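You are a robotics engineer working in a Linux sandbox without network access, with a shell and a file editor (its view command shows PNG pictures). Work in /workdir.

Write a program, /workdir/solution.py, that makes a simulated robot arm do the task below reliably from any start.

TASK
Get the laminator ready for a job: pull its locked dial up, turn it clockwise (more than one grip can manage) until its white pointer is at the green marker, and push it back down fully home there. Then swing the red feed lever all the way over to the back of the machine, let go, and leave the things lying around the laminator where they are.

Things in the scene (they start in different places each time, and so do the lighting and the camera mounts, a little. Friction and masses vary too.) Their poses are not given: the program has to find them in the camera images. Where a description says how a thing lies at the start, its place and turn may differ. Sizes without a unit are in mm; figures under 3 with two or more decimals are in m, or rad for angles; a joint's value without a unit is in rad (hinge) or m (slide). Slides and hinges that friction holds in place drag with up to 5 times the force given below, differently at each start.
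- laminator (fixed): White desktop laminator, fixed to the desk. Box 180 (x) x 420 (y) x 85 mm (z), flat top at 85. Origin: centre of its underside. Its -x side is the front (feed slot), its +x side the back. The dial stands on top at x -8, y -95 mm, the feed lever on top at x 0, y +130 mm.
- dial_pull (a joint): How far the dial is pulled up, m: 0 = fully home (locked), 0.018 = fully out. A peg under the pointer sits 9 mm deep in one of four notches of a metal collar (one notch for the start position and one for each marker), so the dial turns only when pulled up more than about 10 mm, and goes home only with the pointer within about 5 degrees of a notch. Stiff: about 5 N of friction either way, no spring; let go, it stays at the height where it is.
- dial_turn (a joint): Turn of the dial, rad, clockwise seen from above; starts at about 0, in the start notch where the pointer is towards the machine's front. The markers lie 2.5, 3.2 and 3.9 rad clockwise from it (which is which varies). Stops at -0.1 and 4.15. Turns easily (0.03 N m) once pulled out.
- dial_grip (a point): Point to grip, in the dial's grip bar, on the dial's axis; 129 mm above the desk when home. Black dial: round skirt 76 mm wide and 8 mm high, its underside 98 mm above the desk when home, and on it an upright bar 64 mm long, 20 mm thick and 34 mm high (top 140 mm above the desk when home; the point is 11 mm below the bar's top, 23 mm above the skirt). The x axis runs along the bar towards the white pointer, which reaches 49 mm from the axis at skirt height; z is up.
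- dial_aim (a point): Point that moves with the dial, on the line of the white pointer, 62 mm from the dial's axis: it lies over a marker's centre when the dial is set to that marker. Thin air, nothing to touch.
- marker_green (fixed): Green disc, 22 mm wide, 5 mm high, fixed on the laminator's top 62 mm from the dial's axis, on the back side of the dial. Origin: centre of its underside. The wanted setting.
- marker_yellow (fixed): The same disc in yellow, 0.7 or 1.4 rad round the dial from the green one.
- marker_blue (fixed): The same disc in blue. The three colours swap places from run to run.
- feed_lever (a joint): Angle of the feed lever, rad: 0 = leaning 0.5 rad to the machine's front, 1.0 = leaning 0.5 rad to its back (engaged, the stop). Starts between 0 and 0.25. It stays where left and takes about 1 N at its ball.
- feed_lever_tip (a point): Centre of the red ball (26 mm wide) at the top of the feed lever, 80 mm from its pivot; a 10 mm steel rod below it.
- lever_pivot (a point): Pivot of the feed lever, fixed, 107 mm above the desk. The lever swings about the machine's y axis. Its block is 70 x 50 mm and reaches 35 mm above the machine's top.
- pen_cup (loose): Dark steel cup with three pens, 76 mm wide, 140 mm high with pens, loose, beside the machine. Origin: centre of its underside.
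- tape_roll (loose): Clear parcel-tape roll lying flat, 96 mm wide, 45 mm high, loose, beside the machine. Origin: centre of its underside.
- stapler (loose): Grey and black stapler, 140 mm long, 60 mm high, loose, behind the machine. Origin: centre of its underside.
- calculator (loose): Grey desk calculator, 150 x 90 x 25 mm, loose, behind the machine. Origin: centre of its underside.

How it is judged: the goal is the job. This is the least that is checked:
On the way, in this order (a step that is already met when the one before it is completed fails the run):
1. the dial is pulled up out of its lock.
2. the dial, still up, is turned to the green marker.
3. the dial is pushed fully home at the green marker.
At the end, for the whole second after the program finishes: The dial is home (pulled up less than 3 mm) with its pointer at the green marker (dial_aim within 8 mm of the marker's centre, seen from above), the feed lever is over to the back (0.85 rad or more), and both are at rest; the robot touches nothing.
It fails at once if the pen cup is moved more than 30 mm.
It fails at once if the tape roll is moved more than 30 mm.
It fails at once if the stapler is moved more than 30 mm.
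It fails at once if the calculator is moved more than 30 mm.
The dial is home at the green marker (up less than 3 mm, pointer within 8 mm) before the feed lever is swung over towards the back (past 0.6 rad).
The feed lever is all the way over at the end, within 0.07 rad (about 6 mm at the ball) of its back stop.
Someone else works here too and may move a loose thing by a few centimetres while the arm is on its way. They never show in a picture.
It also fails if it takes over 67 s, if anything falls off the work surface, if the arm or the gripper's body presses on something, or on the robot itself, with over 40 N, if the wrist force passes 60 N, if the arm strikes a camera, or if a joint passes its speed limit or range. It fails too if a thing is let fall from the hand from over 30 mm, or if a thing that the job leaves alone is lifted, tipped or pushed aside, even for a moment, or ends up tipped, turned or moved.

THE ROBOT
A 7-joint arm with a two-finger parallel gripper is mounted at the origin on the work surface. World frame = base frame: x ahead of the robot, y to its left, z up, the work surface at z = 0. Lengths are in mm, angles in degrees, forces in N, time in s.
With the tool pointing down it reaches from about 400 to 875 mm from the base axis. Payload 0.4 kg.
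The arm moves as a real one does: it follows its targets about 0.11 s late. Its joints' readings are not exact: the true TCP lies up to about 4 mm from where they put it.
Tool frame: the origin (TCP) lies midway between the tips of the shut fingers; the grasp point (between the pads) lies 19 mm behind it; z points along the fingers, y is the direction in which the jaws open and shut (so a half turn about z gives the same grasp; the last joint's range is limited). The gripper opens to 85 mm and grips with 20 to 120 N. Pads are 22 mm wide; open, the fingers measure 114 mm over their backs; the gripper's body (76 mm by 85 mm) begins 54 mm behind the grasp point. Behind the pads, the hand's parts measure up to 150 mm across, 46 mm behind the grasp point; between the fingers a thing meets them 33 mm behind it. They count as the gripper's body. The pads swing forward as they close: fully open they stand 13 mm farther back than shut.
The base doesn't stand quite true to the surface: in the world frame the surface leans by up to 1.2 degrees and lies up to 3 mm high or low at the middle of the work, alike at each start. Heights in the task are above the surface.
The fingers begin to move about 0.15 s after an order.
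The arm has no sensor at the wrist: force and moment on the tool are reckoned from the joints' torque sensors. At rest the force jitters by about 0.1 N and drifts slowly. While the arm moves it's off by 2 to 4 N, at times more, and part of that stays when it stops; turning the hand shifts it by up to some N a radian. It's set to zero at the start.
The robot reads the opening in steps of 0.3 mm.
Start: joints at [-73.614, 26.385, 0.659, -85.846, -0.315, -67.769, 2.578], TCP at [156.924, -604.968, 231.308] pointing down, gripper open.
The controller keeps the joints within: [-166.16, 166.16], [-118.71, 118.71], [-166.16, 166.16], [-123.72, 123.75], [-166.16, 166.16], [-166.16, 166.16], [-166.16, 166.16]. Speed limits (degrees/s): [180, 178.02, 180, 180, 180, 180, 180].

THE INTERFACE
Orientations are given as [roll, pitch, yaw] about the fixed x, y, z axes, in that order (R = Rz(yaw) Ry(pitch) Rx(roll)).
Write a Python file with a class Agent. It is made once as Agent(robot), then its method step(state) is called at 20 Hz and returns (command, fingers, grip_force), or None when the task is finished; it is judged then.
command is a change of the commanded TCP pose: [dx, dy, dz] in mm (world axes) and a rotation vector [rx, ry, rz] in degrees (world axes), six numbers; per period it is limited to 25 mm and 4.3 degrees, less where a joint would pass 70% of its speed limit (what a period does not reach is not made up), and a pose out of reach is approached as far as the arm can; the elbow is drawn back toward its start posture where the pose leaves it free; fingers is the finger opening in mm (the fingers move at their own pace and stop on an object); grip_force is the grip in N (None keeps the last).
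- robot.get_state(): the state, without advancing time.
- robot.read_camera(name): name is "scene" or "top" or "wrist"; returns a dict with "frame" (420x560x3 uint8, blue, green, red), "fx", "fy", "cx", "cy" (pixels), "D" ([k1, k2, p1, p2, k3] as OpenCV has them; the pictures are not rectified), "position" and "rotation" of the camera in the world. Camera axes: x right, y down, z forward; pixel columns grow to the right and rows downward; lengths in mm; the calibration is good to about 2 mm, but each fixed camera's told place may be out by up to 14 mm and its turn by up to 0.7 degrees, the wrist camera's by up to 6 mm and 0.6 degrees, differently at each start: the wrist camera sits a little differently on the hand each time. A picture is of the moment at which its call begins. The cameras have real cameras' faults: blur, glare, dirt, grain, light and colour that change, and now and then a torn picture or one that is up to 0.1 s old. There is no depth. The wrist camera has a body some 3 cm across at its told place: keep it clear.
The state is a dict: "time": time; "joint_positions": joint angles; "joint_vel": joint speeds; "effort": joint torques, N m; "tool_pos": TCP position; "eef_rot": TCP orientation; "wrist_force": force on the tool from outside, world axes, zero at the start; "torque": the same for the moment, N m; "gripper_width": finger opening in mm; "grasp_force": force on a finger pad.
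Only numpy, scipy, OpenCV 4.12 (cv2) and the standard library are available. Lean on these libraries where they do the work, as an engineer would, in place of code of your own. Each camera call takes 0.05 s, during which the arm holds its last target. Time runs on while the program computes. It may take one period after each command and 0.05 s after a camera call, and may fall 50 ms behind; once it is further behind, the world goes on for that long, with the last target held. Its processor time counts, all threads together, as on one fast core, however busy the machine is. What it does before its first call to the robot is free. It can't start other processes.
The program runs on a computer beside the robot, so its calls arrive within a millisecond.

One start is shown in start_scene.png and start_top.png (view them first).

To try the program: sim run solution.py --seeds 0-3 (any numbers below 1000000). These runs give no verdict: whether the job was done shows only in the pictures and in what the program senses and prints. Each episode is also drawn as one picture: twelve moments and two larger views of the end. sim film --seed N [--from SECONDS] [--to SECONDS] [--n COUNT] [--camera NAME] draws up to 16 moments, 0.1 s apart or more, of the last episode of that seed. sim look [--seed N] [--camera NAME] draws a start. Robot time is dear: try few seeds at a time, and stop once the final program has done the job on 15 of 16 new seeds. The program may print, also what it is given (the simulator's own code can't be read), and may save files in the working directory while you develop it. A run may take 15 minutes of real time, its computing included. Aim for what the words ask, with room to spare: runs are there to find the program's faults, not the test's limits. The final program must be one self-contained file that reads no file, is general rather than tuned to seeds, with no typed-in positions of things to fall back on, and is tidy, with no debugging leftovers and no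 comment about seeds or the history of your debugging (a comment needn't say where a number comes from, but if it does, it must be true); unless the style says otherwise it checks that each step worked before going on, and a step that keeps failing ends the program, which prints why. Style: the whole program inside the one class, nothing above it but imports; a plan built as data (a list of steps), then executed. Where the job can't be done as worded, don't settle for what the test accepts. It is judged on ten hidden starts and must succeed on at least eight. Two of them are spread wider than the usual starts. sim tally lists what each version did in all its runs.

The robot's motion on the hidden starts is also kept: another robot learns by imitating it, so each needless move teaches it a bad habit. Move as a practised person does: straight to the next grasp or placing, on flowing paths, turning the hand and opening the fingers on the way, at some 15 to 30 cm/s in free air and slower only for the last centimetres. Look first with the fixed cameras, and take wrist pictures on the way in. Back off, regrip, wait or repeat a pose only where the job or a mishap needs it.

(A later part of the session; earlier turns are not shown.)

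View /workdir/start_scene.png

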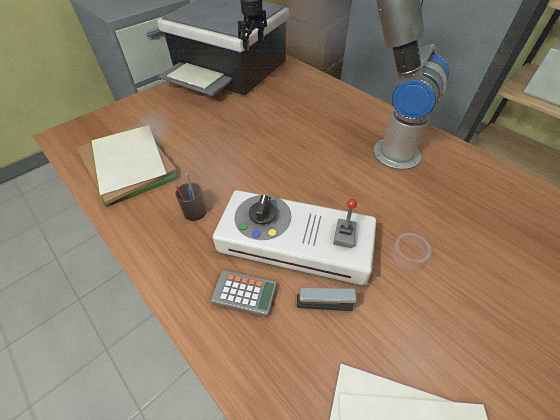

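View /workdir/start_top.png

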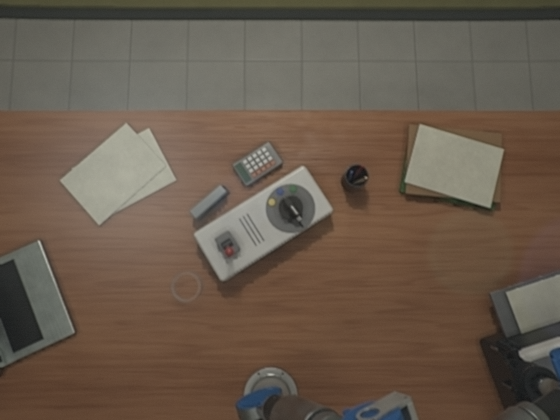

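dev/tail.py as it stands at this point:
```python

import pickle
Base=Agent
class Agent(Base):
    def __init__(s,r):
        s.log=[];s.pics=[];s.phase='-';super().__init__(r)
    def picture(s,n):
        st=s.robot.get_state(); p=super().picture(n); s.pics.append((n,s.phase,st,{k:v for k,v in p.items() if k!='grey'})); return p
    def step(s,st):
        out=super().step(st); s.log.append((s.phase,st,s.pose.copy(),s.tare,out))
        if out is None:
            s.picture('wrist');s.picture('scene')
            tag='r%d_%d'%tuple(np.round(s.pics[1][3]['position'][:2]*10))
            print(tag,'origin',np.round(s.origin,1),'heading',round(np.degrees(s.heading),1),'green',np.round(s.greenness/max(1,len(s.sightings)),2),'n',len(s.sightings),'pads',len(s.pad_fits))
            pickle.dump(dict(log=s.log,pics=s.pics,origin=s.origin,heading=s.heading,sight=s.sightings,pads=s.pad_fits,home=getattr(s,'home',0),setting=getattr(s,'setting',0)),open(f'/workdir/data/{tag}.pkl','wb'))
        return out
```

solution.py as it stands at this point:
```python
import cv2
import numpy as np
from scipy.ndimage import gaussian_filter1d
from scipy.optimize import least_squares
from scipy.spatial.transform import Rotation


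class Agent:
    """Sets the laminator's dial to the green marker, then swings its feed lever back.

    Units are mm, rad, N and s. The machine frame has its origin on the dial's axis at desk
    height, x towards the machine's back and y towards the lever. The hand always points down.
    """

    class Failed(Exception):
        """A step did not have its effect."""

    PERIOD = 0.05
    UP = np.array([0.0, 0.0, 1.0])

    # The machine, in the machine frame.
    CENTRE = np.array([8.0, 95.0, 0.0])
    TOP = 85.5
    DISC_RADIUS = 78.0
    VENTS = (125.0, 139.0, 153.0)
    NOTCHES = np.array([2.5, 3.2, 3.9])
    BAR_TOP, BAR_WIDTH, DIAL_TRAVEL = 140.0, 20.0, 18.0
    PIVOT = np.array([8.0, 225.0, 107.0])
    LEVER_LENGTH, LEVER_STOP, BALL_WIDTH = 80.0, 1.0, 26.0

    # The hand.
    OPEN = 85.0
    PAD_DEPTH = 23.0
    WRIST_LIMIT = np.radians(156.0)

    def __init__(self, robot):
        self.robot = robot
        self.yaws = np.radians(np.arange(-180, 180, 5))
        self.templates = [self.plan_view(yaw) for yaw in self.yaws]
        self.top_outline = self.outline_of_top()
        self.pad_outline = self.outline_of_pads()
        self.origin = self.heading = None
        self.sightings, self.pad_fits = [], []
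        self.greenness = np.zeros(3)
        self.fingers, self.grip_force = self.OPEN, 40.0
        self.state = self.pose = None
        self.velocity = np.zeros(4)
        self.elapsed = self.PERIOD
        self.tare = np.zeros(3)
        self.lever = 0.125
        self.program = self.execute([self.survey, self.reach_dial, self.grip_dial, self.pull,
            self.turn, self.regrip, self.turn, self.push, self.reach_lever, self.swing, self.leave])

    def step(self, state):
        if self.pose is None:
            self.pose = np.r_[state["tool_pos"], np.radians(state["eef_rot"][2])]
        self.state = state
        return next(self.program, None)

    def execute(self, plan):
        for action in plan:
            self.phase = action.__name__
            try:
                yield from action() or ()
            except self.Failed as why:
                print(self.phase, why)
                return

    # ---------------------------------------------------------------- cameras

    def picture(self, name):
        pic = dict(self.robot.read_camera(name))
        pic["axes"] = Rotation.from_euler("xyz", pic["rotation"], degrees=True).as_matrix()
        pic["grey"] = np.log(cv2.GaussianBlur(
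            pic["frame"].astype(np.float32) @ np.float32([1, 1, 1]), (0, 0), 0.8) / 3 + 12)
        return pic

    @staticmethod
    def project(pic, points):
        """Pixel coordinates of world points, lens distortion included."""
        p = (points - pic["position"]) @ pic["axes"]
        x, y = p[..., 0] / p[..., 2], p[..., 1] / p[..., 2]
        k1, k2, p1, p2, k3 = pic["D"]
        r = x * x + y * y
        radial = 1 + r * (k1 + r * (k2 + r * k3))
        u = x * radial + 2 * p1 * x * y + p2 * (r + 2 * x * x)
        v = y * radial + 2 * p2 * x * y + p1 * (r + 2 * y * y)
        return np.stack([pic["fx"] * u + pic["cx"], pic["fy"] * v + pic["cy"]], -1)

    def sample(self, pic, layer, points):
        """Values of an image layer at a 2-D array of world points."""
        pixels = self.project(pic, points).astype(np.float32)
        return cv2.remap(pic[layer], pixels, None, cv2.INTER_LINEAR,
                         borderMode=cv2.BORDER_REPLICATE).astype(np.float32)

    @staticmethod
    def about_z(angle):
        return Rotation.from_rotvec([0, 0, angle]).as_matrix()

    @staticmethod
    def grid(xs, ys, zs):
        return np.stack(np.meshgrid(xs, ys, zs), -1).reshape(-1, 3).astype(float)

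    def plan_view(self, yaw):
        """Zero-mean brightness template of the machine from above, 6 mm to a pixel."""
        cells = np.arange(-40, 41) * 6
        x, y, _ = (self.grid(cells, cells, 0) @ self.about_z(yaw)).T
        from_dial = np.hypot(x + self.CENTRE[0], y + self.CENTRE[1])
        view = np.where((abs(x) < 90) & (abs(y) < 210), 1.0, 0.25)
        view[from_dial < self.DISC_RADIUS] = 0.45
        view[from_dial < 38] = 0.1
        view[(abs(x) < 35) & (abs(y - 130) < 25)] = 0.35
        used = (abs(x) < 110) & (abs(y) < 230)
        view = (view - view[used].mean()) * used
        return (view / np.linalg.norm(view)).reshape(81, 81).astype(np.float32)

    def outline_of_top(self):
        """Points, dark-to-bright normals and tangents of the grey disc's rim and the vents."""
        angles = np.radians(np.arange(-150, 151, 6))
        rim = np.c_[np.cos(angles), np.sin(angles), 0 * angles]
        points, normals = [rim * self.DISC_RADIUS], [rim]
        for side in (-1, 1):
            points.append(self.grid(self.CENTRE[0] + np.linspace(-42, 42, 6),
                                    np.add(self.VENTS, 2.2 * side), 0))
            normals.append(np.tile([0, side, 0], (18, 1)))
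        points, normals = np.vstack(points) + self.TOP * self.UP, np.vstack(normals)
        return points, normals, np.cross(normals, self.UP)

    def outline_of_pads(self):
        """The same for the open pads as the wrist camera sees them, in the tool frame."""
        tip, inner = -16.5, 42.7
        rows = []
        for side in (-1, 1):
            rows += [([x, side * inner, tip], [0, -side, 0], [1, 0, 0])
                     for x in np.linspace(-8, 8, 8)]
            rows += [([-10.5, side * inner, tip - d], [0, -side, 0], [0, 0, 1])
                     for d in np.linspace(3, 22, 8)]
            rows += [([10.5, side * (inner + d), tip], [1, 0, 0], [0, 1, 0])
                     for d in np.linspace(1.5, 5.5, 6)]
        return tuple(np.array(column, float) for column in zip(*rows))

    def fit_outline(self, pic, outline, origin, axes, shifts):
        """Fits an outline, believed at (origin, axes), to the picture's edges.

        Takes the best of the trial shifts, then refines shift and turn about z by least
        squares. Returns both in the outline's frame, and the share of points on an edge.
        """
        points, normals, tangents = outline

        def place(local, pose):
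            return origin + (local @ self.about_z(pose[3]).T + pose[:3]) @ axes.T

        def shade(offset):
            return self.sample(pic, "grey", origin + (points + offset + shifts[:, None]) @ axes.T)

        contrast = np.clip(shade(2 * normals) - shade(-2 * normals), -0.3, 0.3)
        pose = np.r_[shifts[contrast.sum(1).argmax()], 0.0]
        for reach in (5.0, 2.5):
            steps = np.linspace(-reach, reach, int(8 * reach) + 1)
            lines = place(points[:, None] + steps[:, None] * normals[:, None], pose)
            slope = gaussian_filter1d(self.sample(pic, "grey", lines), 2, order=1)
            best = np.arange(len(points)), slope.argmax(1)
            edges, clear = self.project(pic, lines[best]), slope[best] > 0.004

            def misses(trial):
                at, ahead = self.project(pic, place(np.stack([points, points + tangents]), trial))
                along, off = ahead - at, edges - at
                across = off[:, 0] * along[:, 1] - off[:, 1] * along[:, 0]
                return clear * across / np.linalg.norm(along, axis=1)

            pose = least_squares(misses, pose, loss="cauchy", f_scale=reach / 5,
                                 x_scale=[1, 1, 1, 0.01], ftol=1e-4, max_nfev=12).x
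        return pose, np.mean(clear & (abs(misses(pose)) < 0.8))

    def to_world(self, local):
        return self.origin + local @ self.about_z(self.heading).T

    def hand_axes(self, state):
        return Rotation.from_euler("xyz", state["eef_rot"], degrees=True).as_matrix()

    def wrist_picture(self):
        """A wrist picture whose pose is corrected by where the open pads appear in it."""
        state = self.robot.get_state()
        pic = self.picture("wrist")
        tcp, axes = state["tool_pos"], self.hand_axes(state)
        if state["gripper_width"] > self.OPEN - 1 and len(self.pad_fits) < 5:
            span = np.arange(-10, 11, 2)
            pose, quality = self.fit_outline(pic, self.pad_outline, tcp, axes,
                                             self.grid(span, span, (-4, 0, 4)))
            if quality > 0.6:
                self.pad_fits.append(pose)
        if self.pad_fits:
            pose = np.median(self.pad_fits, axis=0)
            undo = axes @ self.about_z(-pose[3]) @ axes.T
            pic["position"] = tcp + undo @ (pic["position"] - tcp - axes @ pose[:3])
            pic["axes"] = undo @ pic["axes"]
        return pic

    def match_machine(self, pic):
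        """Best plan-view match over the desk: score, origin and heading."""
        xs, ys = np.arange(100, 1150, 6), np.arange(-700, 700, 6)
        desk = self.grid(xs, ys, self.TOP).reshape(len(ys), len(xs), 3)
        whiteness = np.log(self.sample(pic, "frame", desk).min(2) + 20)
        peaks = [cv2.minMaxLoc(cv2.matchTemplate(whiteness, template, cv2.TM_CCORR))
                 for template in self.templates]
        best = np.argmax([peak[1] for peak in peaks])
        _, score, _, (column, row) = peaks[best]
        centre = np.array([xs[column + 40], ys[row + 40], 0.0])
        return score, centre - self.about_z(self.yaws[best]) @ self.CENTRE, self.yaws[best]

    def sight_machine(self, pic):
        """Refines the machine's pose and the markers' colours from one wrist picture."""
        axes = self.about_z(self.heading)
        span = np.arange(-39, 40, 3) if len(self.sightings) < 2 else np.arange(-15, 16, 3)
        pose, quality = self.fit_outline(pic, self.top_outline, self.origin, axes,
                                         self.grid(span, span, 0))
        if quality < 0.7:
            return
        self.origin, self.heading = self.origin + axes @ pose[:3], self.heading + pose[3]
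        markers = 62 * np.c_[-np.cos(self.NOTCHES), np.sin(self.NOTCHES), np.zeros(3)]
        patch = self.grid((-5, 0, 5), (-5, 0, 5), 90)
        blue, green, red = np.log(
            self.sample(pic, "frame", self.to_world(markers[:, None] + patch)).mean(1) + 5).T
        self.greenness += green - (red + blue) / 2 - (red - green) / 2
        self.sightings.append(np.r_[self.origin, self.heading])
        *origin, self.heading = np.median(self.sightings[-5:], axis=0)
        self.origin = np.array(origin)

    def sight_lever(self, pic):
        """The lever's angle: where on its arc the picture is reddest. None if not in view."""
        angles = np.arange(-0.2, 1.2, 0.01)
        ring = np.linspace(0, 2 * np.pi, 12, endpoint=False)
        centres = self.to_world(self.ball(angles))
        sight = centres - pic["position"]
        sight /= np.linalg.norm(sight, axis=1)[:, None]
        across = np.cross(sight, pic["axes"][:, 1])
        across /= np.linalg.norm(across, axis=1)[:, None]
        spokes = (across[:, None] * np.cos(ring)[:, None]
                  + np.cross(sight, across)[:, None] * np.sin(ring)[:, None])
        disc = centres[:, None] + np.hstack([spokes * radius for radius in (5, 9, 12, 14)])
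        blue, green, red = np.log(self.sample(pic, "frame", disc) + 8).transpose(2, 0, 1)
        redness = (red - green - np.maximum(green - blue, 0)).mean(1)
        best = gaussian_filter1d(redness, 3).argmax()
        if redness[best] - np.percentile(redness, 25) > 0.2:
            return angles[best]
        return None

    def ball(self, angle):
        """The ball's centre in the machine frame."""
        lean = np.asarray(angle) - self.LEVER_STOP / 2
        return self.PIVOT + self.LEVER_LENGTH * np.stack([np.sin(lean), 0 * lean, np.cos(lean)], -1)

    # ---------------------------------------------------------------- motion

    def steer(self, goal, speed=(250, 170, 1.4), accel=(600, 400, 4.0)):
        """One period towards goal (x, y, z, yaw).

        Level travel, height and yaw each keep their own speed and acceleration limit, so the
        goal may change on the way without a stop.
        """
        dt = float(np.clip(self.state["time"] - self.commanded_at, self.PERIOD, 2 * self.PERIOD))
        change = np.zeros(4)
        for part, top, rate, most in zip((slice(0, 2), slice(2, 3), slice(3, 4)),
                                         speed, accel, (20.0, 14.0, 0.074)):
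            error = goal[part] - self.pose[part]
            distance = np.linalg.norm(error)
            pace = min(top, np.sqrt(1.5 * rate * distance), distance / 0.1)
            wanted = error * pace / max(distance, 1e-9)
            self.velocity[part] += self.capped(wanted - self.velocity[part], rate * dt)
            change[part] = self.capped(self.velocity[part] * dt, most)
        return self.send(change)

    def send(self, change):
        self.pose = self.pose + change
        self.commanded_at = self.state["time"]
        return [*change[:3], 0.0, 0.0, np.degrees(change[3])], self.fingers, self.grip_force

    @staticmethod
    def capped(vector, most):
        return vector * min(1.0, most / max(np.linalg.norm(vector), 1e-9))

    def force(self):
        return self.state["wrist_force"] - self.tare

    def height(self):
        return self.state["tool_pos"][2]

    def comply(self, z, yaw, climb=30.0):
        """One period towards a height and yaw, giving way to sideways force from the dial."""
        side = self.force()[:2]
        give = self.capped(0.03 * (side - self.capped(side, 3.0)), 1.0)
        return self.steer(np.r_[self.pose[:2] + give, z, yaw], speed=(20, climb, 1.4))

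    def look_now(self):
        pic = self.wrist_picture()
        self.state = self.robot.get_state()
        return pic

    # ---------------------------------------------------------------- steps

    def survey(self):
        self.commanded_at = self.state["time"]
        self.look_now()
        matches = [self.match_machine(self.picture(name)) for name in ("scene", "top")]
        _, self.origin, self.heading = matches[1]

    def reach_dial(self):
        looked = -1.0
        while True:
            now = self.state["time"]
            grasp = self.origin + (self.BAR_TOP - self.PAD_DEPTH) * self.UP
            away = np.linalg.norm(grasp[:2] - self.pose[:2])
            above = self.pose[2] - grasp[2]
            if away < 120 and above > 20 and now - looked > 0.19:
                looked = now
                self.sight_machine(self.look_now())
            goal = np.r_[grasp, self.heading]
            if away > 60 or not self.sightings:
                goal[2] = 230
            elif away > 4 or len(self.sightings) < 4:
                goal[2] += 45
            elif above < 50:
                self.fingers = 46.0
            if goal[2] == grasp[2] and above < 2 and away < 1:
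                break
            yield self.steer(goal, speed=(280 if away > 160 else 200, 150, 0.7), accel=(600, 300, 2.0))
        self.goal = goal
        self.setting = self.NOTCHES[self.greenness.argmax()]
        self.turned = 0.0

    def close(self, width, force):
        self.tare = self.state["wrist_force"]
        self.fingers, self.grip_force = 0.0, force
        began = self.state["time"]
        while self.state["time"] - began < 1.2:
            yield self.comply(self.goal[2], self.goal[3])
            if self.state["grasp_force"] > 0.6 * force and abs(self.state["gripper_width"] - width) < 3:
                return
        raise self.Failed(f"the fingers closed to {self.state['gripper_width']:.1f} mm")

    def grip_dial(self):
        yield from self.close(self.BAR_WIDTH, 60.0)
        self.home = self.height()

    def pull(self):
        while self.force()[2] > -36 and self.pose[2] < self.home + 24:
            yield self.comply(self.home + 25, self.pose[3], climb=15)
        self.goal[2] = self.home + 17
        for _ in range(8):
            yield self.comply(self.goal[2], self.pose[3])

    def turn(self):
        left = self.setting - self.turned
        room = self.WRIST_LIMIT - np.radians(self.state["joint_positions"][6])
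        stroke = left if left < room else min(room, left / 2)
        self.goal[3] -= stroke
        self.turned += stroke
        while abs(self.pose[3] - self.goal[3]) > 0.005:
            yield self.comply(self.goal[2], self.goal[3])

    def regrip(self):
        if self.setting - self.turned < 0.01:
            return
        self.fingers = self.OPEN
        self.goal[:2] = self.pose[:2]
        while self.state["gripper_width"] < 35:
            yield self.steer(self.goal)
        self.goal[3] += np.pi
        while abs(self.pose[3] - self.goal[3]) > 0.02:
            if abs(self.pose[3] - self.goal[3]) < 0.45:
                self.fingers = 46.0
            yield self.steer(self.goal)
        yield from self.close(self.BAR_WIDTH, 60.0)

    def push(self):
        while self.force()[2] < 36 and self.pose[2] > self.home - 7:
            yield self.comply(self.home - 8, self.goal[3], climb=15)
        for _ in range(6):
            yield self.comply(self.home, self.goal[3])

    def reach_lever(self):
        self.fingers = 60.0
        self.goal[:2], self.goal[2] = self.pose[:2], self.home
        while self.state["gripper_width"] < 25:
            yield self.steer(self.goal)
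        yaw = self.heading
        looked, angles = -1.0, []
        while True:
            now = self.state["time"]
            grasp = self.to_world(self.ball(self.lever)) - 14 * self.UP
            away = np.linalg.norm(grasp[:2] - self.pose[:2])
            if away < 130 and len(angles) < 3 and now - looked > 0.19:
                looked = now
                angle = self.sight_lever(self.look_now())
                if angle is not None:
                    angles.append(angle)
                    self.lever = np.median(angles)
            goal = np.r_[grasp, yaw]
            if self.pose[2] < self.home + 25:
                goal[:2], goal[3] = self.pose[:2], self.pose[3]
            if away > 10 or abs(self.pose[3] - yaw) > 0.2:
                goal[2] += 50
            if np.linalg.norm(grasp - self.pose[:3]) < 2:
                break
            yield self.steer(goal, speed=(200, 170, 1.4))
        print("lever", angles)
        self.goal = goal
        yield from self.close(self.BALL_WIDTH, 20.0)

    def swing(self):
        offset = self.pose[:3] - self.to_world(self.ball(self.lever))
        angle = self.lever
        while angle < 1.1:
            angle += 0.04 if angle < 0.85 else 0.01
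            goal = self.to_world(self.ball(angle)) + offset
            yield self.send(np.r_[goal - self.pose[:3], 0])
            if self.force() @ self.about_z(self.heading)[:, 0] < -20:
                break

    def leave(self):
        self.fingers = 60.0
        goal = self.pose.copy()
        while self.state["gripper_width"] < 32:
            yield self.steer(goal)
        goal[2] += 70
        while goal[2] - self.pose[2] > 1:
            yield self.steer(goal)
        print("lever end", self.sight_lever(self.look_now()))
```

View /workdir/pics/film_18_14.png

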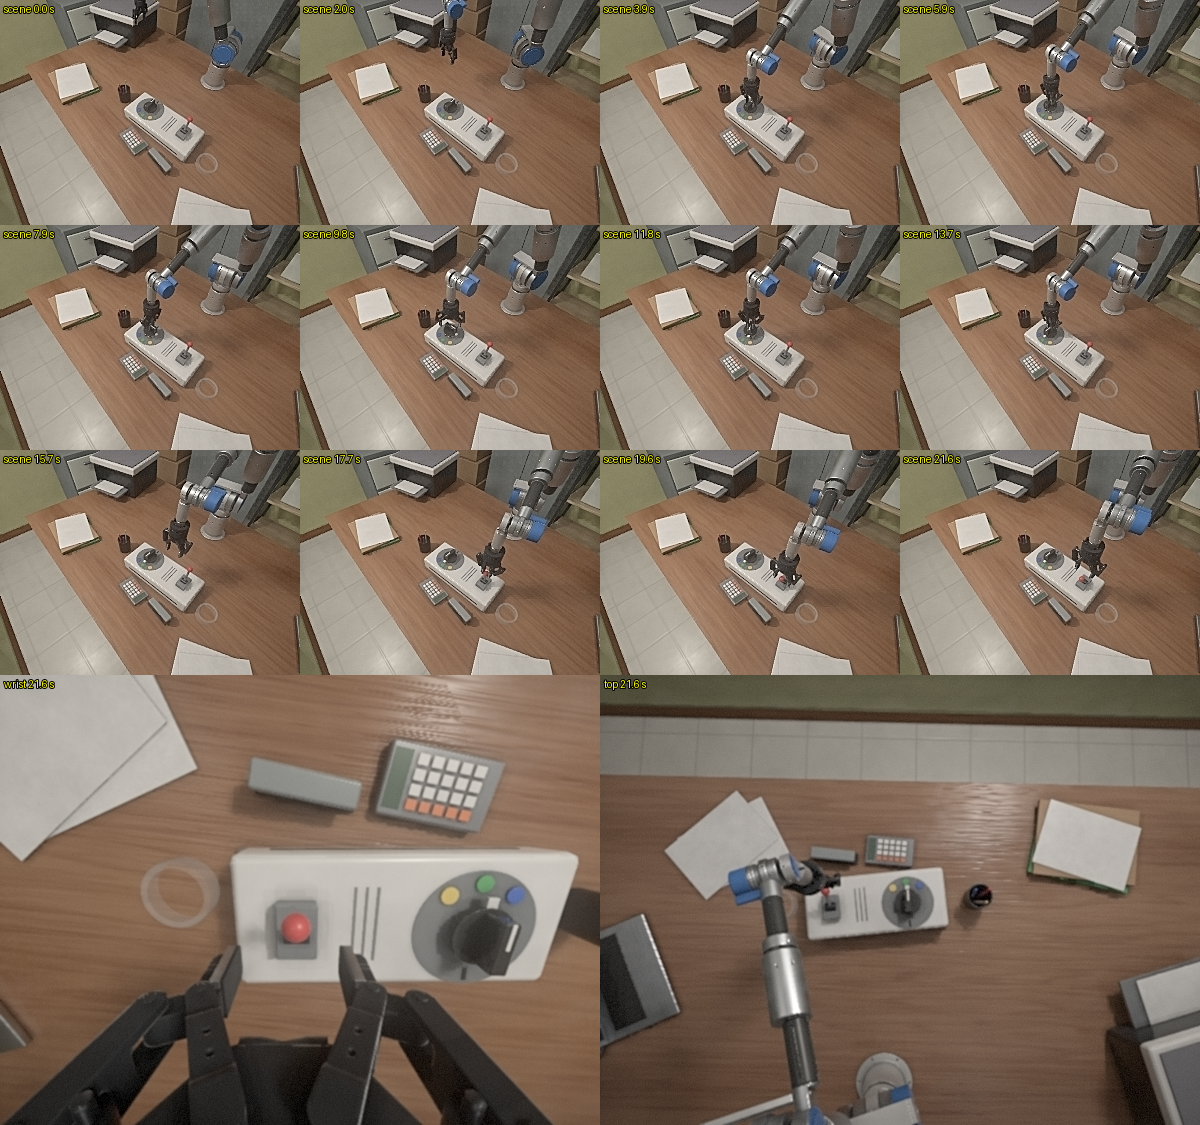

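```bash
cd /workdir; cat > dev/build.py <<'E'
v=open('dev/vision_part.py').read()
vis=v[v.index("    # ---------------------------------------------------------------- cameras"):v.index("    def hand_axes")]
head='''import cv2
import numpy as np
from scipy.ndimage import gaussian_filter1d
from scipy.optimize import least_squares
from scipy.spatial.transform import Rotation


class Agent:
    """Sets the laminator's dial to the green marker, then swings its feed lever back.

    Units are mm, rad, N and s. The machine frame has its origin on the dial's axis at desk
    height, x towards the machine's back and y towards the lever. The hand always points down,
    so its pose is (x, y, z, yaw).
    """

    class Failed(Exception):
        """A step did not have its effect."""

    PERIOD = 0.05
    TRIES = 3
    UP = np.array([0.0, 0.0, 1.0])

    # The machine, in the machine frame.
    CENTRE = np.array([8.0, 95.0, 0.0])
    TOP = 85.5
    DISC_RADIUS = 78.0
    VENTS = (125.0, 139.0, 153.0)
    NOTCHES = np.array([2.5, 3.2, 3.9])
    MARKER_RADIUS, MARKER_TOP = 62.0, 90.0
    BAR_TOP, BAR_WIDTH, DIAL_TRAVEL = 140.0, 20.0, 18.0
    PIVOT = np.array([8.0, 225.0, 107.0])
    LEVER_LENGTH, LEVER_STOP, BALL_WIDTH = 80.0, 1.0, 26.0

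    # The hand.
    OPEN, AROUND_BAR, AROUND_BALL = 85.0, 46.0, 56.0
    BAR_DEPTH = 23.0        # fingertips below the bar's top
    BALL_DEPTH = 14.0       # fingertips below the ball's centre
    TRAVEL_HEIGHT = 230.0
    WRIST_LIMIT = np.radians(160.0)
    MAX_LOAD = 38.0

    def __init__(self, robot):
        self.robot = robot
        self.yaws = np.radians(np.arange(-180, 180, 5))
        self.templates = [self.plan_view(yaw) for yaw in self.yaws]
        self.top_outline = self.outline_of_top()
        self.pad_outline = self.outline_of_pads()

        self.origin = self.heading = None       # the machine frame in the world
        self.sightings, self.marker_colours, self.pad_fits = [], [], []
        self.lever = None                       # the lever's angle as last seen
        self.home = None                        # the hand's height with the dial home
        self.aim = None                         # the hand's yaw with the pointer at green
        self.stroke_start = None                # the hand's yaw when the last turn began
        self.nudges = [0.1, -0.2]

        self.state = self.pose = self.goal = None
        self.velocity = np.zeros(4)
        self.commanded_at = self.looked_at = 0.0
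        self.tare = np.zeros(3)
        self.fingers, self.grip_force = self.OPEN, 40.0
        self.program = self.execute(self.make_plan())

    # ---------------------------------------------------------------- plan

    def make_plan(self):
        """Each step has a name, an action that checks its own effect, what to do before
        another try, and optionally a condition without which it is skipped."""
        def turn_left():
            return self.pose[3] - self.aim > 0.02

        take_lever = [self.reach_lever, self.grip_lever]
        return [
            dict(name="find the laminator", do=self.survey, mend=[]),
            dict(name="reach for the dial", do=self.reach_dial, mend=[self.survey]),
            dict(name="grip the dial", do=self.grip_dial, mend=[self.back_off, self.reach_dial]),
            dict(name="pull the dial up", do=self.pull, mend=[self.reseat]),
            dict(name="turn the dial", do=self.turn, mend=[self.free_peg]),
            dict(name="wind the wrist back", do=self.wind_back, mend=[], only_if=turn_left),
            dict(name="grip the dial again", do=self.grip_bar, mend=[self.let_go],
                 only_if=turn_left),
            dict(name="finish the turn", do=self.turn, mend=[self.free_peg], only_if=turn_left),
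            dict(name="push the dial home", do=self.push, mend=[self.nudge]),
            dict(name="reach for the lever", do=self.reach_lever, mend=[]),
            dict(name="grip the lever", do=self.grip_lever, mend=[self.back_off, self.reach_lever]),
            dict(name="swing the lever back", do=self.swing, mend=[self.back_off, *take_lever]),
            dict(name="let go of the lever", do=self.leave, mend=[*take_lever, self.swing]),
        ]

    def execute(self, plan):
        for step in plan:
            if "only_if" in step and not step["only_if"]():
                continue
            for attempt in range(self.TRIES):
                try:
                    for action in (step["mend"] if attempt else []) + [step["do"]]:
                        yield from action()
                    break
                except self.Failed as why:
                    print(f"Could not {step['name']}: {why}.")
            else:
                print(f"Stopping: {self.TRIES} tries to {step['name']} failed.")
                yield from self.back_off()
                return
        print("The dial is home at the green marker and the lever is at its back stop.")

    def step(self, state):
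        if self.pose is None:
            self.pose = np.r_[state["tool_pos"], np.radians(state["eef_rot"][2])]
            self.goal = self.pose.copy()
        self.state = state
        return next(self.program, None)

    # ---------------------------------------------------------------- steps

    def survey(self):
        """Finds the machine roughly with the two fixed cameras."""
        self.wrist_picture()
        matches = [self.match_machine(self.picture(name)) for name in ("scene", "top")]
        (_, other, other_heading), (score, origin, heading) = sorted(matches, key=lambda m: m[0])
        if score < 7:
            raise self.Failed("neither fixed camera shows it")
        if np.linalg.norm(other - origin) < 50 and abs(other_heading - heading) < 0.2:
            origin, heading = (origin + other) / 2, (heading + other_heading) / 2
        self.origin, self.heading = origin, heading
        self.sightings, self.marker_colours = [], []
        yield self.steer(self.pose)

    def reach_dial(self):
        """Sweeps over and down around the bar, refining its place from wrist pictures."""
        self.fingers = self.OPEN
        looks = 0
        while True:
            grasp = self.origin + (self.BAR_TOP - self.BAR_DEPTH) * self.UP
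            away = np.linalg.norm(grasp[:2] - self.pose[:2])
            above = self.pose[2] - grasp[2]
            if away < 130 and above > 25 and self.picture_due():
                self.sight_machine(self.wrist_picture())
                looks += 1
            sure = len(self.sightings) >= 3
            if looks > 12 and not sure:
                raise self.Failed("the wrist camera does not show the dial")
            self.goal = np.r_[grasp, self.heading]
            if away > 70 or not self.sightings:
                self.goal[2] = self.TRAVEL_HEIGHT
            elif not sure or (away > 5 and above > 35):
                self.goal[2] += 45
            elif above < 2 and away < 1.5:
                break
            elif above < 50:
                self.fingers = self.AROUND_BAR
            yield self.steer(self.goal, speed=(280 if away > 170 else 200, 150, 0.7))
        self.aim = self.heading - self.NOTCHES[self.green_marker()]

    def grip_dial(self):
        yield from self.grip_bar()
        self.home = self.height()

    def grip_bar(self):
        yield from self.close(self.BAR_WIDTH, 80.0)

    def pull(self):
        """Lifts the dial to just short of its top stop."""
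        stopped = yield from self.slide(1, self.home + self.DIAL_TRAVEL, -2.0)
        self.goal[2] = self.height() + 1
        risen = self.height() - self.home
        if risen < 13:
            raise self.Failed(f"it rose only {risen:.1f} mm")
        if stopped:
            self.home = self.height() - self.DIAL_TRAVEL

    def turn(self):
        """Turns to the marker if the wrist's range allows, and otherwise about half way."""
        self.stroke_start = self.pose[3]
        left = self.pose[3] - self.aim
        room = self.WRIST_LIMIT - np.radians(self.state["joint_positions"][6])
        self.goal[3] = self.pose[3] - (left if left < room else min(room, left / 2))
        moment = self.state["torque"][2]
        while abs(self.pose[3] - self.goal[3]) > 0.01:
            yield self.comply()
            if abs(self.state["torque"][2] - moment) > 1.8 or not self.holding(self.BAR_WIDTH):
                raise self.Failed("it does not follow the hand")

    def wind_back(self):
        """Opens around the bar and turns the hand half a turn anticlockwise."""
        yield from self.let_go(self.OPEN)
        self.goal[3] += np.pi
        self.aim += np.pi
        while self.goal[3] - self.pose[3] > 0.03:
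            if self.goal[3] - self.pose[3] < 0.4:
                self.fingers = self.AROUND_BAR
            yield self.steer(self.goal)

    def push(self):
        """Presses the dial down until it stops, which must be at the height it started from."""
        if abs(self.goal[3] - self.aim) > 0.02:
            raise self.Failed("the turn is not complete")
        stopped = yield from self.slide(-1, self.home, 6.0)
        short = self.height() - self.home
        if not stopped:
            raise self.Failed("no stop was felt")
        if short > 4:
            raise self.Failed(f"it stopped {short:.1f} mm short")

    def reach_lever(self):
        """Arcs over to the ball, reading the lever's angle from wrist pictures on the way."""
        yield from self.let_go(self.AROUND_BALL)
        clear = min(self.height() + 22, self.TRAVEL_HEIGHT - 15)
        angles, looks = [], 0
        while True:
            self.lever = np.median(angles) if angles else self.lever or 0.0
            grasp = self.to_world(self.ball(self.lever)) - self.BALL_DEPTH * self.UP
            away = np.linalg.norm(grasp[:2] - self.pose[:2])
            twist = abs(self.heading - self.pose[3])
            if away < 110 and len(angles) < 3 and self.picture_due():
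                angle = self.sight_lever(self.wrist_picture())
                angles += [] if angle is None else [angle]
                looks += 1
            if looks > 10 and not angles:
                raise self.Failed("the wrist camera does not show the ball")
            self.goal = np.r_[grasp, self.heading]
            if away > 25 or twist > 0.7 or not angles:
                self.goal[2] += 50
                if self.pose[2] < clear:
                    self.goal[[0, 1, 3]] = self.pose[[0, 1, 3]]
            elif np.linalg.norm(grasp - self.pose[:3]) < 3 and twist < 0.05:
                return
            # A long way for the wrist slows the travel, so that both end together.
            yield self.steer(self.goal, speed=(200 if twist < 1 else 150, 170, 1.45))

    def grip_lever(self):
        yield from self.close(self.BALL_WIDTH, 20.0)

    def swing(self):
        """Carries the ball along its arc until the back stop is felt."""
        axes = self.about_z(self.heading)
        offset = self.state["tool_pos"] - self.to_world(self.ball(self.lever))
        angle, rate, drags = self.lever, 0.0, []
        while angle < self.LEVER_STOP + 0.25:
            x, _, z = (self.state["tool_pos"] - offset - self.origin) @ axes - self.PIVOT
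            lean = np.arctan2(x, z)
            reached = lean + self.LEVER_STOP / 2
            load = -self.force() @ axes @ [np.cos(lean), 0, -np.sin(lean)]
            near_stop = reached > self.LEVER_STOP - 0.13
            if near_stop and load > (np.median(drags) if drags else 5) + 7:
                return
            if load > 28 or not self.holding(self.BALL_WIDTH):
                raise self.Failed(f"it caught or slipped at {reached:.2f} rad")
            if not near_stop and reached > self.lever + 0.05:
                drags.append(load)
            rate = np.clip(5 * (self.LEVER_STOP - angle), 0.25, min(rate + 0.25, 1.4))
            angle += rate * self.PERIOD
            yield self.send(np.r_[self.to_world(self.ball(angle)) + offset - self.pose[:3], 0])
        raise self.Failed("no stop was felt")

    def leave(self):
        """Lets go, rises clear of the ball and looks that the lever has stayed over."""
        yield from self.back_off()
        self.lever = self.sight_lever(self.wrist_picture())
        if self.lever is not None and self.lever < self.LEVER_STOP - 0.08:
            raise self.Failed(f"it stands at {self.lever:.2f} rad")

    # ---------------------------------------------------------------- mending

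    def reseat(self):
        """Frees a binding grip by opening and closing it in place."""
        yield from self.let_go()
        yield from self.grip_bar()

    def free_peg(self):
        """Undoes a blocked turn and lifts the dial right up to its stop."""
        self.goal[3] = self.stroke_start
        self.grip_force = 120.0
        yield from self.settle()
        if (yield from self.slide(1, self.height(), 12.0)):
            self.home = self.height() - self.DIAL_TRAVEL
        self.goal[2] = self.height()

    def nudge(self):
        """Lifts the peg off the collar and tries a little to one side of the last place."""
        yield from self.slide(1, self.home + self.DIAL_TRAVEL, -4.0)
        self.aim += self.nudges.pop(0)
        self.goal[2:] = self.height(), self.aim
        yield from self.settle()

    # ---------------------------------------------------------------- hand

    def close(self, width, force):
        self.tare = self.state["wrist_force"]
        self.fingers, self.grip_force = 0.0, force
        for _ in range(24):
            yield self.comply()
            if self.state["grasp_force"] > 0.6 * force and self.holding(width):
                return
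        raise self.Failed(f"the fingers closed to {self.state['gripper_width']:.1f} mm")

    def let_go(self, opening=AROUND_BAR):
        """Opens the fingers. The arm keeps its load until the pads are off, so that it cannot
        drag the thing back, and then takes up the place where it was held."""
        held = np.r_[self.state["tool_pos"], self.goal[3]]
        free = min(self.state["gripper_width"] + 3, opening - 1)
        self.fingers = opening
        for _ in range(12):
            if self.state["gripper_width"] > free:
                break
            yield self.steer(np.r_[self.pose[:3], self.goal[3]])
        self.goal = held

    def back_off(self):
        yield from self.let_go(self.AROUND_BALL)
        self.goal[2] = min(self.goal[2] + 55, self.TRAVEL_HEIGHT)
        while abs(self.goal[2] - self.pose[2]) > 1:
            yield self.steer(self.goal)

    def slide(self, sense, end, overrun):
        """Moves the gripped dial up (1) or down (-1), slowing as it nears the height end.

        Goes by measured height, since the arm lags under load. Returns True at a stop, and
        False once it is overrun past end.
        """
        start = last = self.height()
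        drags, speed = [], 0.0
        while sense * (self.height() - end) < overrun:
            load = -sense * self.force()[2]
            stalled = sense * (self.height() - last) < 0.25
            if load > self.MAX_LOAD or (stalled and len(drags) > 2 and load > np.median(drags) + 6):
                self.velocity[2] = 0.0
                yield self.send(np.array([0, 0, -sense * 0.12 * speed, 0]))
                return True
            if not stalled and sense * (self.height() - start) > 1:
                drags.append(load)
            last = self.height()
            speed = np.clip(4 * sense * (end - last), 10, 25)
            self.goal[2] = self.pose[2] + 10 * sense
            yield self.comply(climb=speed)
        self.velocity[2] = 0.0
        return False

    def settle(self):
        while abs(self.pose[3] - self.goal[3]) > 0.005:
            yield self.comply()

    def holding(self, width):
        return abs(self.state["gripper_width"] - width) < 4

    def force(self):
        return self.state["wrist_force"] - self.tare

    def height(self):
        return self.state["tool_pos"][2]

    # ---------------------------------------------------------------- motion

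    def comply(self, climb=60.0):
        """One period towards the goal, which gives way to any large force on the hand."""
        force = self.force()
        for part in (slice(0, 2), slice(2, 3)):
            self.goal[part] += self.capped(0.03 * (force[part] - self.capped(force[part], 12)), 1)
        return self.steer(self.goal, speed=(30, climb, 1.45))

    def steer(self, goal, speed=(200, 170, 1.45)):
        """One period towards a pose.

        Level travel, height and yaw each keep their own speed and acceleration limit, so the
        goal may change on the way without a stop.
        """
        dt = np.clip(self.state["time"] - self.commanded_at, self.PERIOD, 2 * self.PERIOD)
        change = np.zeros(4)
        parts = (slice(0, 2), slice(2, 3), slice(3, 4))
        for part, top, accel, most in zip(parts, speed, (800, 600, 6.0), (20.0, 14.0, 0.074)):
            error = goal[part] - self.pose[part]
            brake = 0.7 * accel
            pace = np.sqrt(2 * brake * np.linalg.norm(error) + (0.08 * brake) ** 2) - 0.08 * brake
            wanted = error * min(top, pace) / max(np.linalg.norm(error), 1e-9)
            self.velocity[part] += self.capped(wanted - self.velocity[part], accel * dt)
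            change[part] = self.capped(self.velocity[part] * dt, most)
        return self.send(change)

    def send(self, change):
        self.pose = self.pose + change
        self.commanded_at = self.state["time"]
        return [*change[:3], 0.0, 0.0, np.degrees(change[3])], self.fingers, self.grip_force

    @staticmethod
    def capped(vector, most):
        return vector * min(1.0, most / max(np.linalg.norm(vector), 1e-9))

'''
tail='''    def ball(self, angle):
        """The ball's centre in the machine frame."""
        lean = np.asarray(angle) - self.LEVER_STOP / 2
        return self.PIVOT + self.LEVER_LENGTH * np.stack([np.sin(lean), 0 * lean, np.cos(lean)], -1)

    def picture_due(self):
        return self.state["time"] - self.looked_at > 0.19

    def wrist_picture(self):
        """A wrist picture whose pose is corrected by where the open pads appear in it."""
        state = self.robot.get_state()
        pic = self.picture("wrist")
        tcp = state["tool_pos"]
        axes = Rotation.from_euler("xyz", state["eef_rot"], degrees=True).as_matrix()
        if state["gripper_width"] > self.OPEN - 1 and len(self.pad_fits) < 3:
            span = np.arange(-10, 11, 2)
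            pose, quality = self.fit_outline(pic, self.pad_outline, tcp, axes,
                                             self.grid(span, span, (-4, 0, 4)))
            if quality > 0.6:
                self.pad_fits.append(pose)
        if self.pad_fits:
            pose = np.median(self.pad_fits, axis=0)
            undo = axes @ self.about_z(-pose[3]) @ axes.T
            pic["position"] = tcp + undo @ (pic["position"] - tcp - axes @ pose[:3])
            pic["axes"] = undo @ pic["axes"]
        self.looked_at, self.state = state["time"], self.robot.get_state()
        return pic

'''+v[v.index("    def match_machine"):v.index("    def sight_machine")]+'''    def sight_machine(self, pic):
        """Refines the machine's pose and notes the markers' colours from one wrist picture."""
        axes = self.about_z(self.heading)
        span = np.arange(-39, 40, 3) if len(self.sightings) < 3 else np.arange(-15, 16, 3)
        pose, quality = self.fit_outline(pic, self.top_outline, self.origin, axes,
                                         self.grid(span, span, 0))
        if quality < 0.7:
            return
        self.origin, self.heading = self.origin + axes @ pose[:3], self.heading + pose[3]
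        markers = np.c_[-np.cos(self.NOTCHES), np.sin(self.NOTCHES), np.zeros(3)]
        patches = (self.MARKER_RADIUS * markers[:, None]
                   + self.grid((-5, 0, 5), (-5, 0, 5), self.MARKER_TOP))
        self.marker_colours.append(self.sample(pic, "frame", self.to_world(patches)).mean(1))
        self.sightings.append(np.r_[self.origin, self.heading])
        pose = np.median(self.sightings[-3:], axis=0)
        self.origin, self.heading = pose[:3], pose[3]

    def green_marker(self):
        """Which notch has the green marker: of the two that are not blue, the less red."""
        blue, green, red = np.log(np.median(self.marker_colours, axis=0) + 5).T
        greenness = green - red
        greenness[np.argmax(2 * blue - green - red)] = -np.inf
        _, yellow, best = np.argsort(greenness)
        if greenness[best] - greenness[yellow] < 0.04:
            raise self.Failed("the markers' colours cannot be told apart")
        return best

    def sight_lever(self, pic):
        """The lever's angle: where on the ball's arc the picture is reddest, if anywhere."""
        angles = np.arange(-0.2, 1.2, 0.01)
        centres = self.to_world(self.ball(angles))
        sight = centres - pic["position"]
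        sight /= np.linalg.norm(sight, axis=1, keepdims=True)
        across = np.cross(sight, pic["axes"][:, 1])
        across /= np.linalg.norm(across, axis=1, keepdims=True)
        around = np.linspace(0, 2 * np.pi, 12, endpoint=False)[:, None]
        spokes = across[:, None] * np.cos(around) + np.cross(sight, across)[:, None] * np.sin(around)
        discs = centres[:, None] + np.hstack([spokes * radius for radius in (5, 9, 12, 14)])
        blue, green, red = np.log(self.sample(pic, "frame", discs) + 8).transpose(2, 0, 1)
        redness = (red - green - np.maximum(green - blue, 0)).mean(1)
        best = gaussian_filter1d(redness, 3).argmax()
        return angles[best] if redness[best] - np.percentile(redness, 25) > 0.2 else None
'''
open('solution.py','w').write(head+vis+tail)
E
python3 dev/build.py
cat > dev/tail.py <<'E'

import pickle
Base=Agent
class Agent(Base):
    def __init__(s,r):
        s.log=[];s.pics=[];s.phase='-';s.levers=[];s.q=[];super().__init__(r)
    def make_plan(s):
        plan=super().make_plan()
        def wrap(f):
            def g():
                s.phase=f.__name__
                yield from f()
            return g
        for p in plan: p['do']=wrap(p['do']); p['mend']=[wrap(m) for m in p['mend']]
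        return plan
    def picture(s,n):
        st=s.robot.get_state(); p=super().picture(n); s.pics.append((n,s.phase,st,p)); return p
    def sight_lever(s,p):
        a=super().sight_lever(p); s.levers.append(None if a is None else round(float(a),2)); return a
    def fit_outline(s,p,o,*a):
        r=super().fit_outline(p,o,*a); s.q.append(('p' if o is s.pad_outline else 't')+'%.2f'%r[1]); return r
    def step(s,st):
        out=super().step(st); s.log.append((s.phase,st,s.pose.copy(),s.tare,out))
        if out is None:
            s.wrist_picture();s.picture('scene')
            tag='r%d_%d'%tuple(np.round(s.pics[1][3]['position'][:2]*10))
            def ph(n): return [l for l in s.log if l[0]==n]
            fz=lambda L:[l[1]['wrist_force'][2]-l[3][2] for l in L]
            try:
                z=lambda L:[l[1]['tool_pos'][2]-s.home for l in L]
                after=[l for l in ph('reach_lever') if l[1]['grasp_force']>1]
                print(tag,'org',np.round(s.origin).tolist(),'hd %.1f'%np.degrees(s.heading),'green',s.green_marker(),'lever',s.levers,' '.join(s.q))
                print('  up %.1f..%.1f end %.1f rel %.1f'%(min(z(ph('turn')[6:])),max(z(ph('turn'))),z(ph('push'))[-1],z(after)[-1]),'pullF %.0f pushF %.0f/%.0f'%(min(fz(ph('pull')+ph('turn'))),np.median(fz(ph('push'))),max(fz(ph('push')+after))),'Mz %.2f'%np.ptp([l[1]['torque'][2] for l in ph('turn')]),'q7 %.0f..%.0f'%(min(l[1]['joint_positions'][6] for l in s.log),max(l[1]['joint_positions'][6] for l in s.log)),'swingF %.0f'%max(np.linalg.norm(l[1]['wrist_force']-l[3]) for l in ph('swing')+ph('leave')))
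            except Exception as e: print(tag,'summary',repr(e),s.q)
            pickle.dump(dict(log=s.log,pics=[(a,b,c,{k:v for k,v in p.items() if k!='grey'}) for a,b,c,p in s.pics],origin=s.origin,heading=s.heading,sight=s.sightings,pads=s.pad_fits,home=s.home,colours=s.marker_colours),open(f'/workdir/data/{tag}.pkl','wb'))
        return out
E
rm data/r*; cat solution.py dev/tail.py > dev/run.py; sim run dev/run.py --seeds 12-15
```

```text
seed 12: ran (14.8 s)
  peaks (forces smoothed over 0.04 s; joint_speed as a share of its limit): {'wrist_N': 35.2, 'joint_speed': 0.42}
  printed:
    The dial is home at the green marker and the lever is at its back stop.
    r9090_3670 org [567.0, -152.0, 1.0] hd -5.1 green 0 lever [None, 0.19, 0.18, 0.18, 1.02] p0.75 p0.86 t0.99 p0.84 t0.99 t1.00 t0.91 t1.00
      up 18.0..18.2 end -0.2 rel -0.2 pullF -17 pushF 11/37 Mz 0.69 q7 -17..130 swingF 20
seed 13: ran (15.0 s)
  peaks (forces smoothed over 0.04 s; joint_speed as a share of its limit): {'wrist_N': 40.68, 'joint_speed': 0.42}
  printed:
    The dial is home at the green marker and the lever is at its back stop.
    r9243_3619 org [602.0, -3.0, -1.0] hd 5.5 green 0 lever [1.13, 0.2, 0.18, 1.01] p0.77 p0.84 t0.98 p0.75 t1.00 t1.00 t1.00 t1.00
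      up 18.3..18.5 end -0.2 rel -0.3 pullF -34 pushF 6/39 Mz 0.93 q7 -19..135 swingF 23
seed 14: ran (18.45 s)
  peaks (forces smoothed over 0.04 s; joint_speed as a share of its limit): {'wrist_N': 37.76, 'joint_speed': 0.44}
  printed:
    The dial is home at the green marker and the lever is at its back stop.
    r9203_3509 org [541.0, -57.0, 2.0] hd 6.7 green 1 lever [0.17, 0.15, 0.16, 0.99] p0.91 p0.98 t1.00 p0.91 t1.00 t1.00 t1.00 t1.00
      up 16.4..18.1 end -1.7 rel -1.7 pullF -36 pushF 11/24 Mz 0.51 q7 -92..77 swingF 21
seed 15: ran (17.9 s)
  peaks (forces smoothed over 0.04 s; joint_speed as a share of its limit): {'wrist_N': 39.13, 'joint_speed': 0.52}
  printed:
    The dial is home at the green marker and the lever is at its back stop.
    r9031_3314 org [480.0, 64.0, 2.0] hd -30.7 green 0 lever [0.19, 0.18, 0.15, 1.0] p0.82 p0.84 t1.00 p0.52 t1.00 p0.77 t1.00 t1.00 t1.00
      up 18.3..21.0 end 2.6 rel 2.6 pullF -39 pushF 11/34 Mz 1.25 q7 -63..110 swingF 21
seed 12 drawn, picture: /workdir/pics/film_22_12.png
seed 13 drawn, picture: /workdir/pics/film_22_13.png
seed 14 drawn, picture: /workdir/pics/film_22_14.png
seed 15 drawn, picture: /workdir/pics/film_22_15.png
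4 run
```

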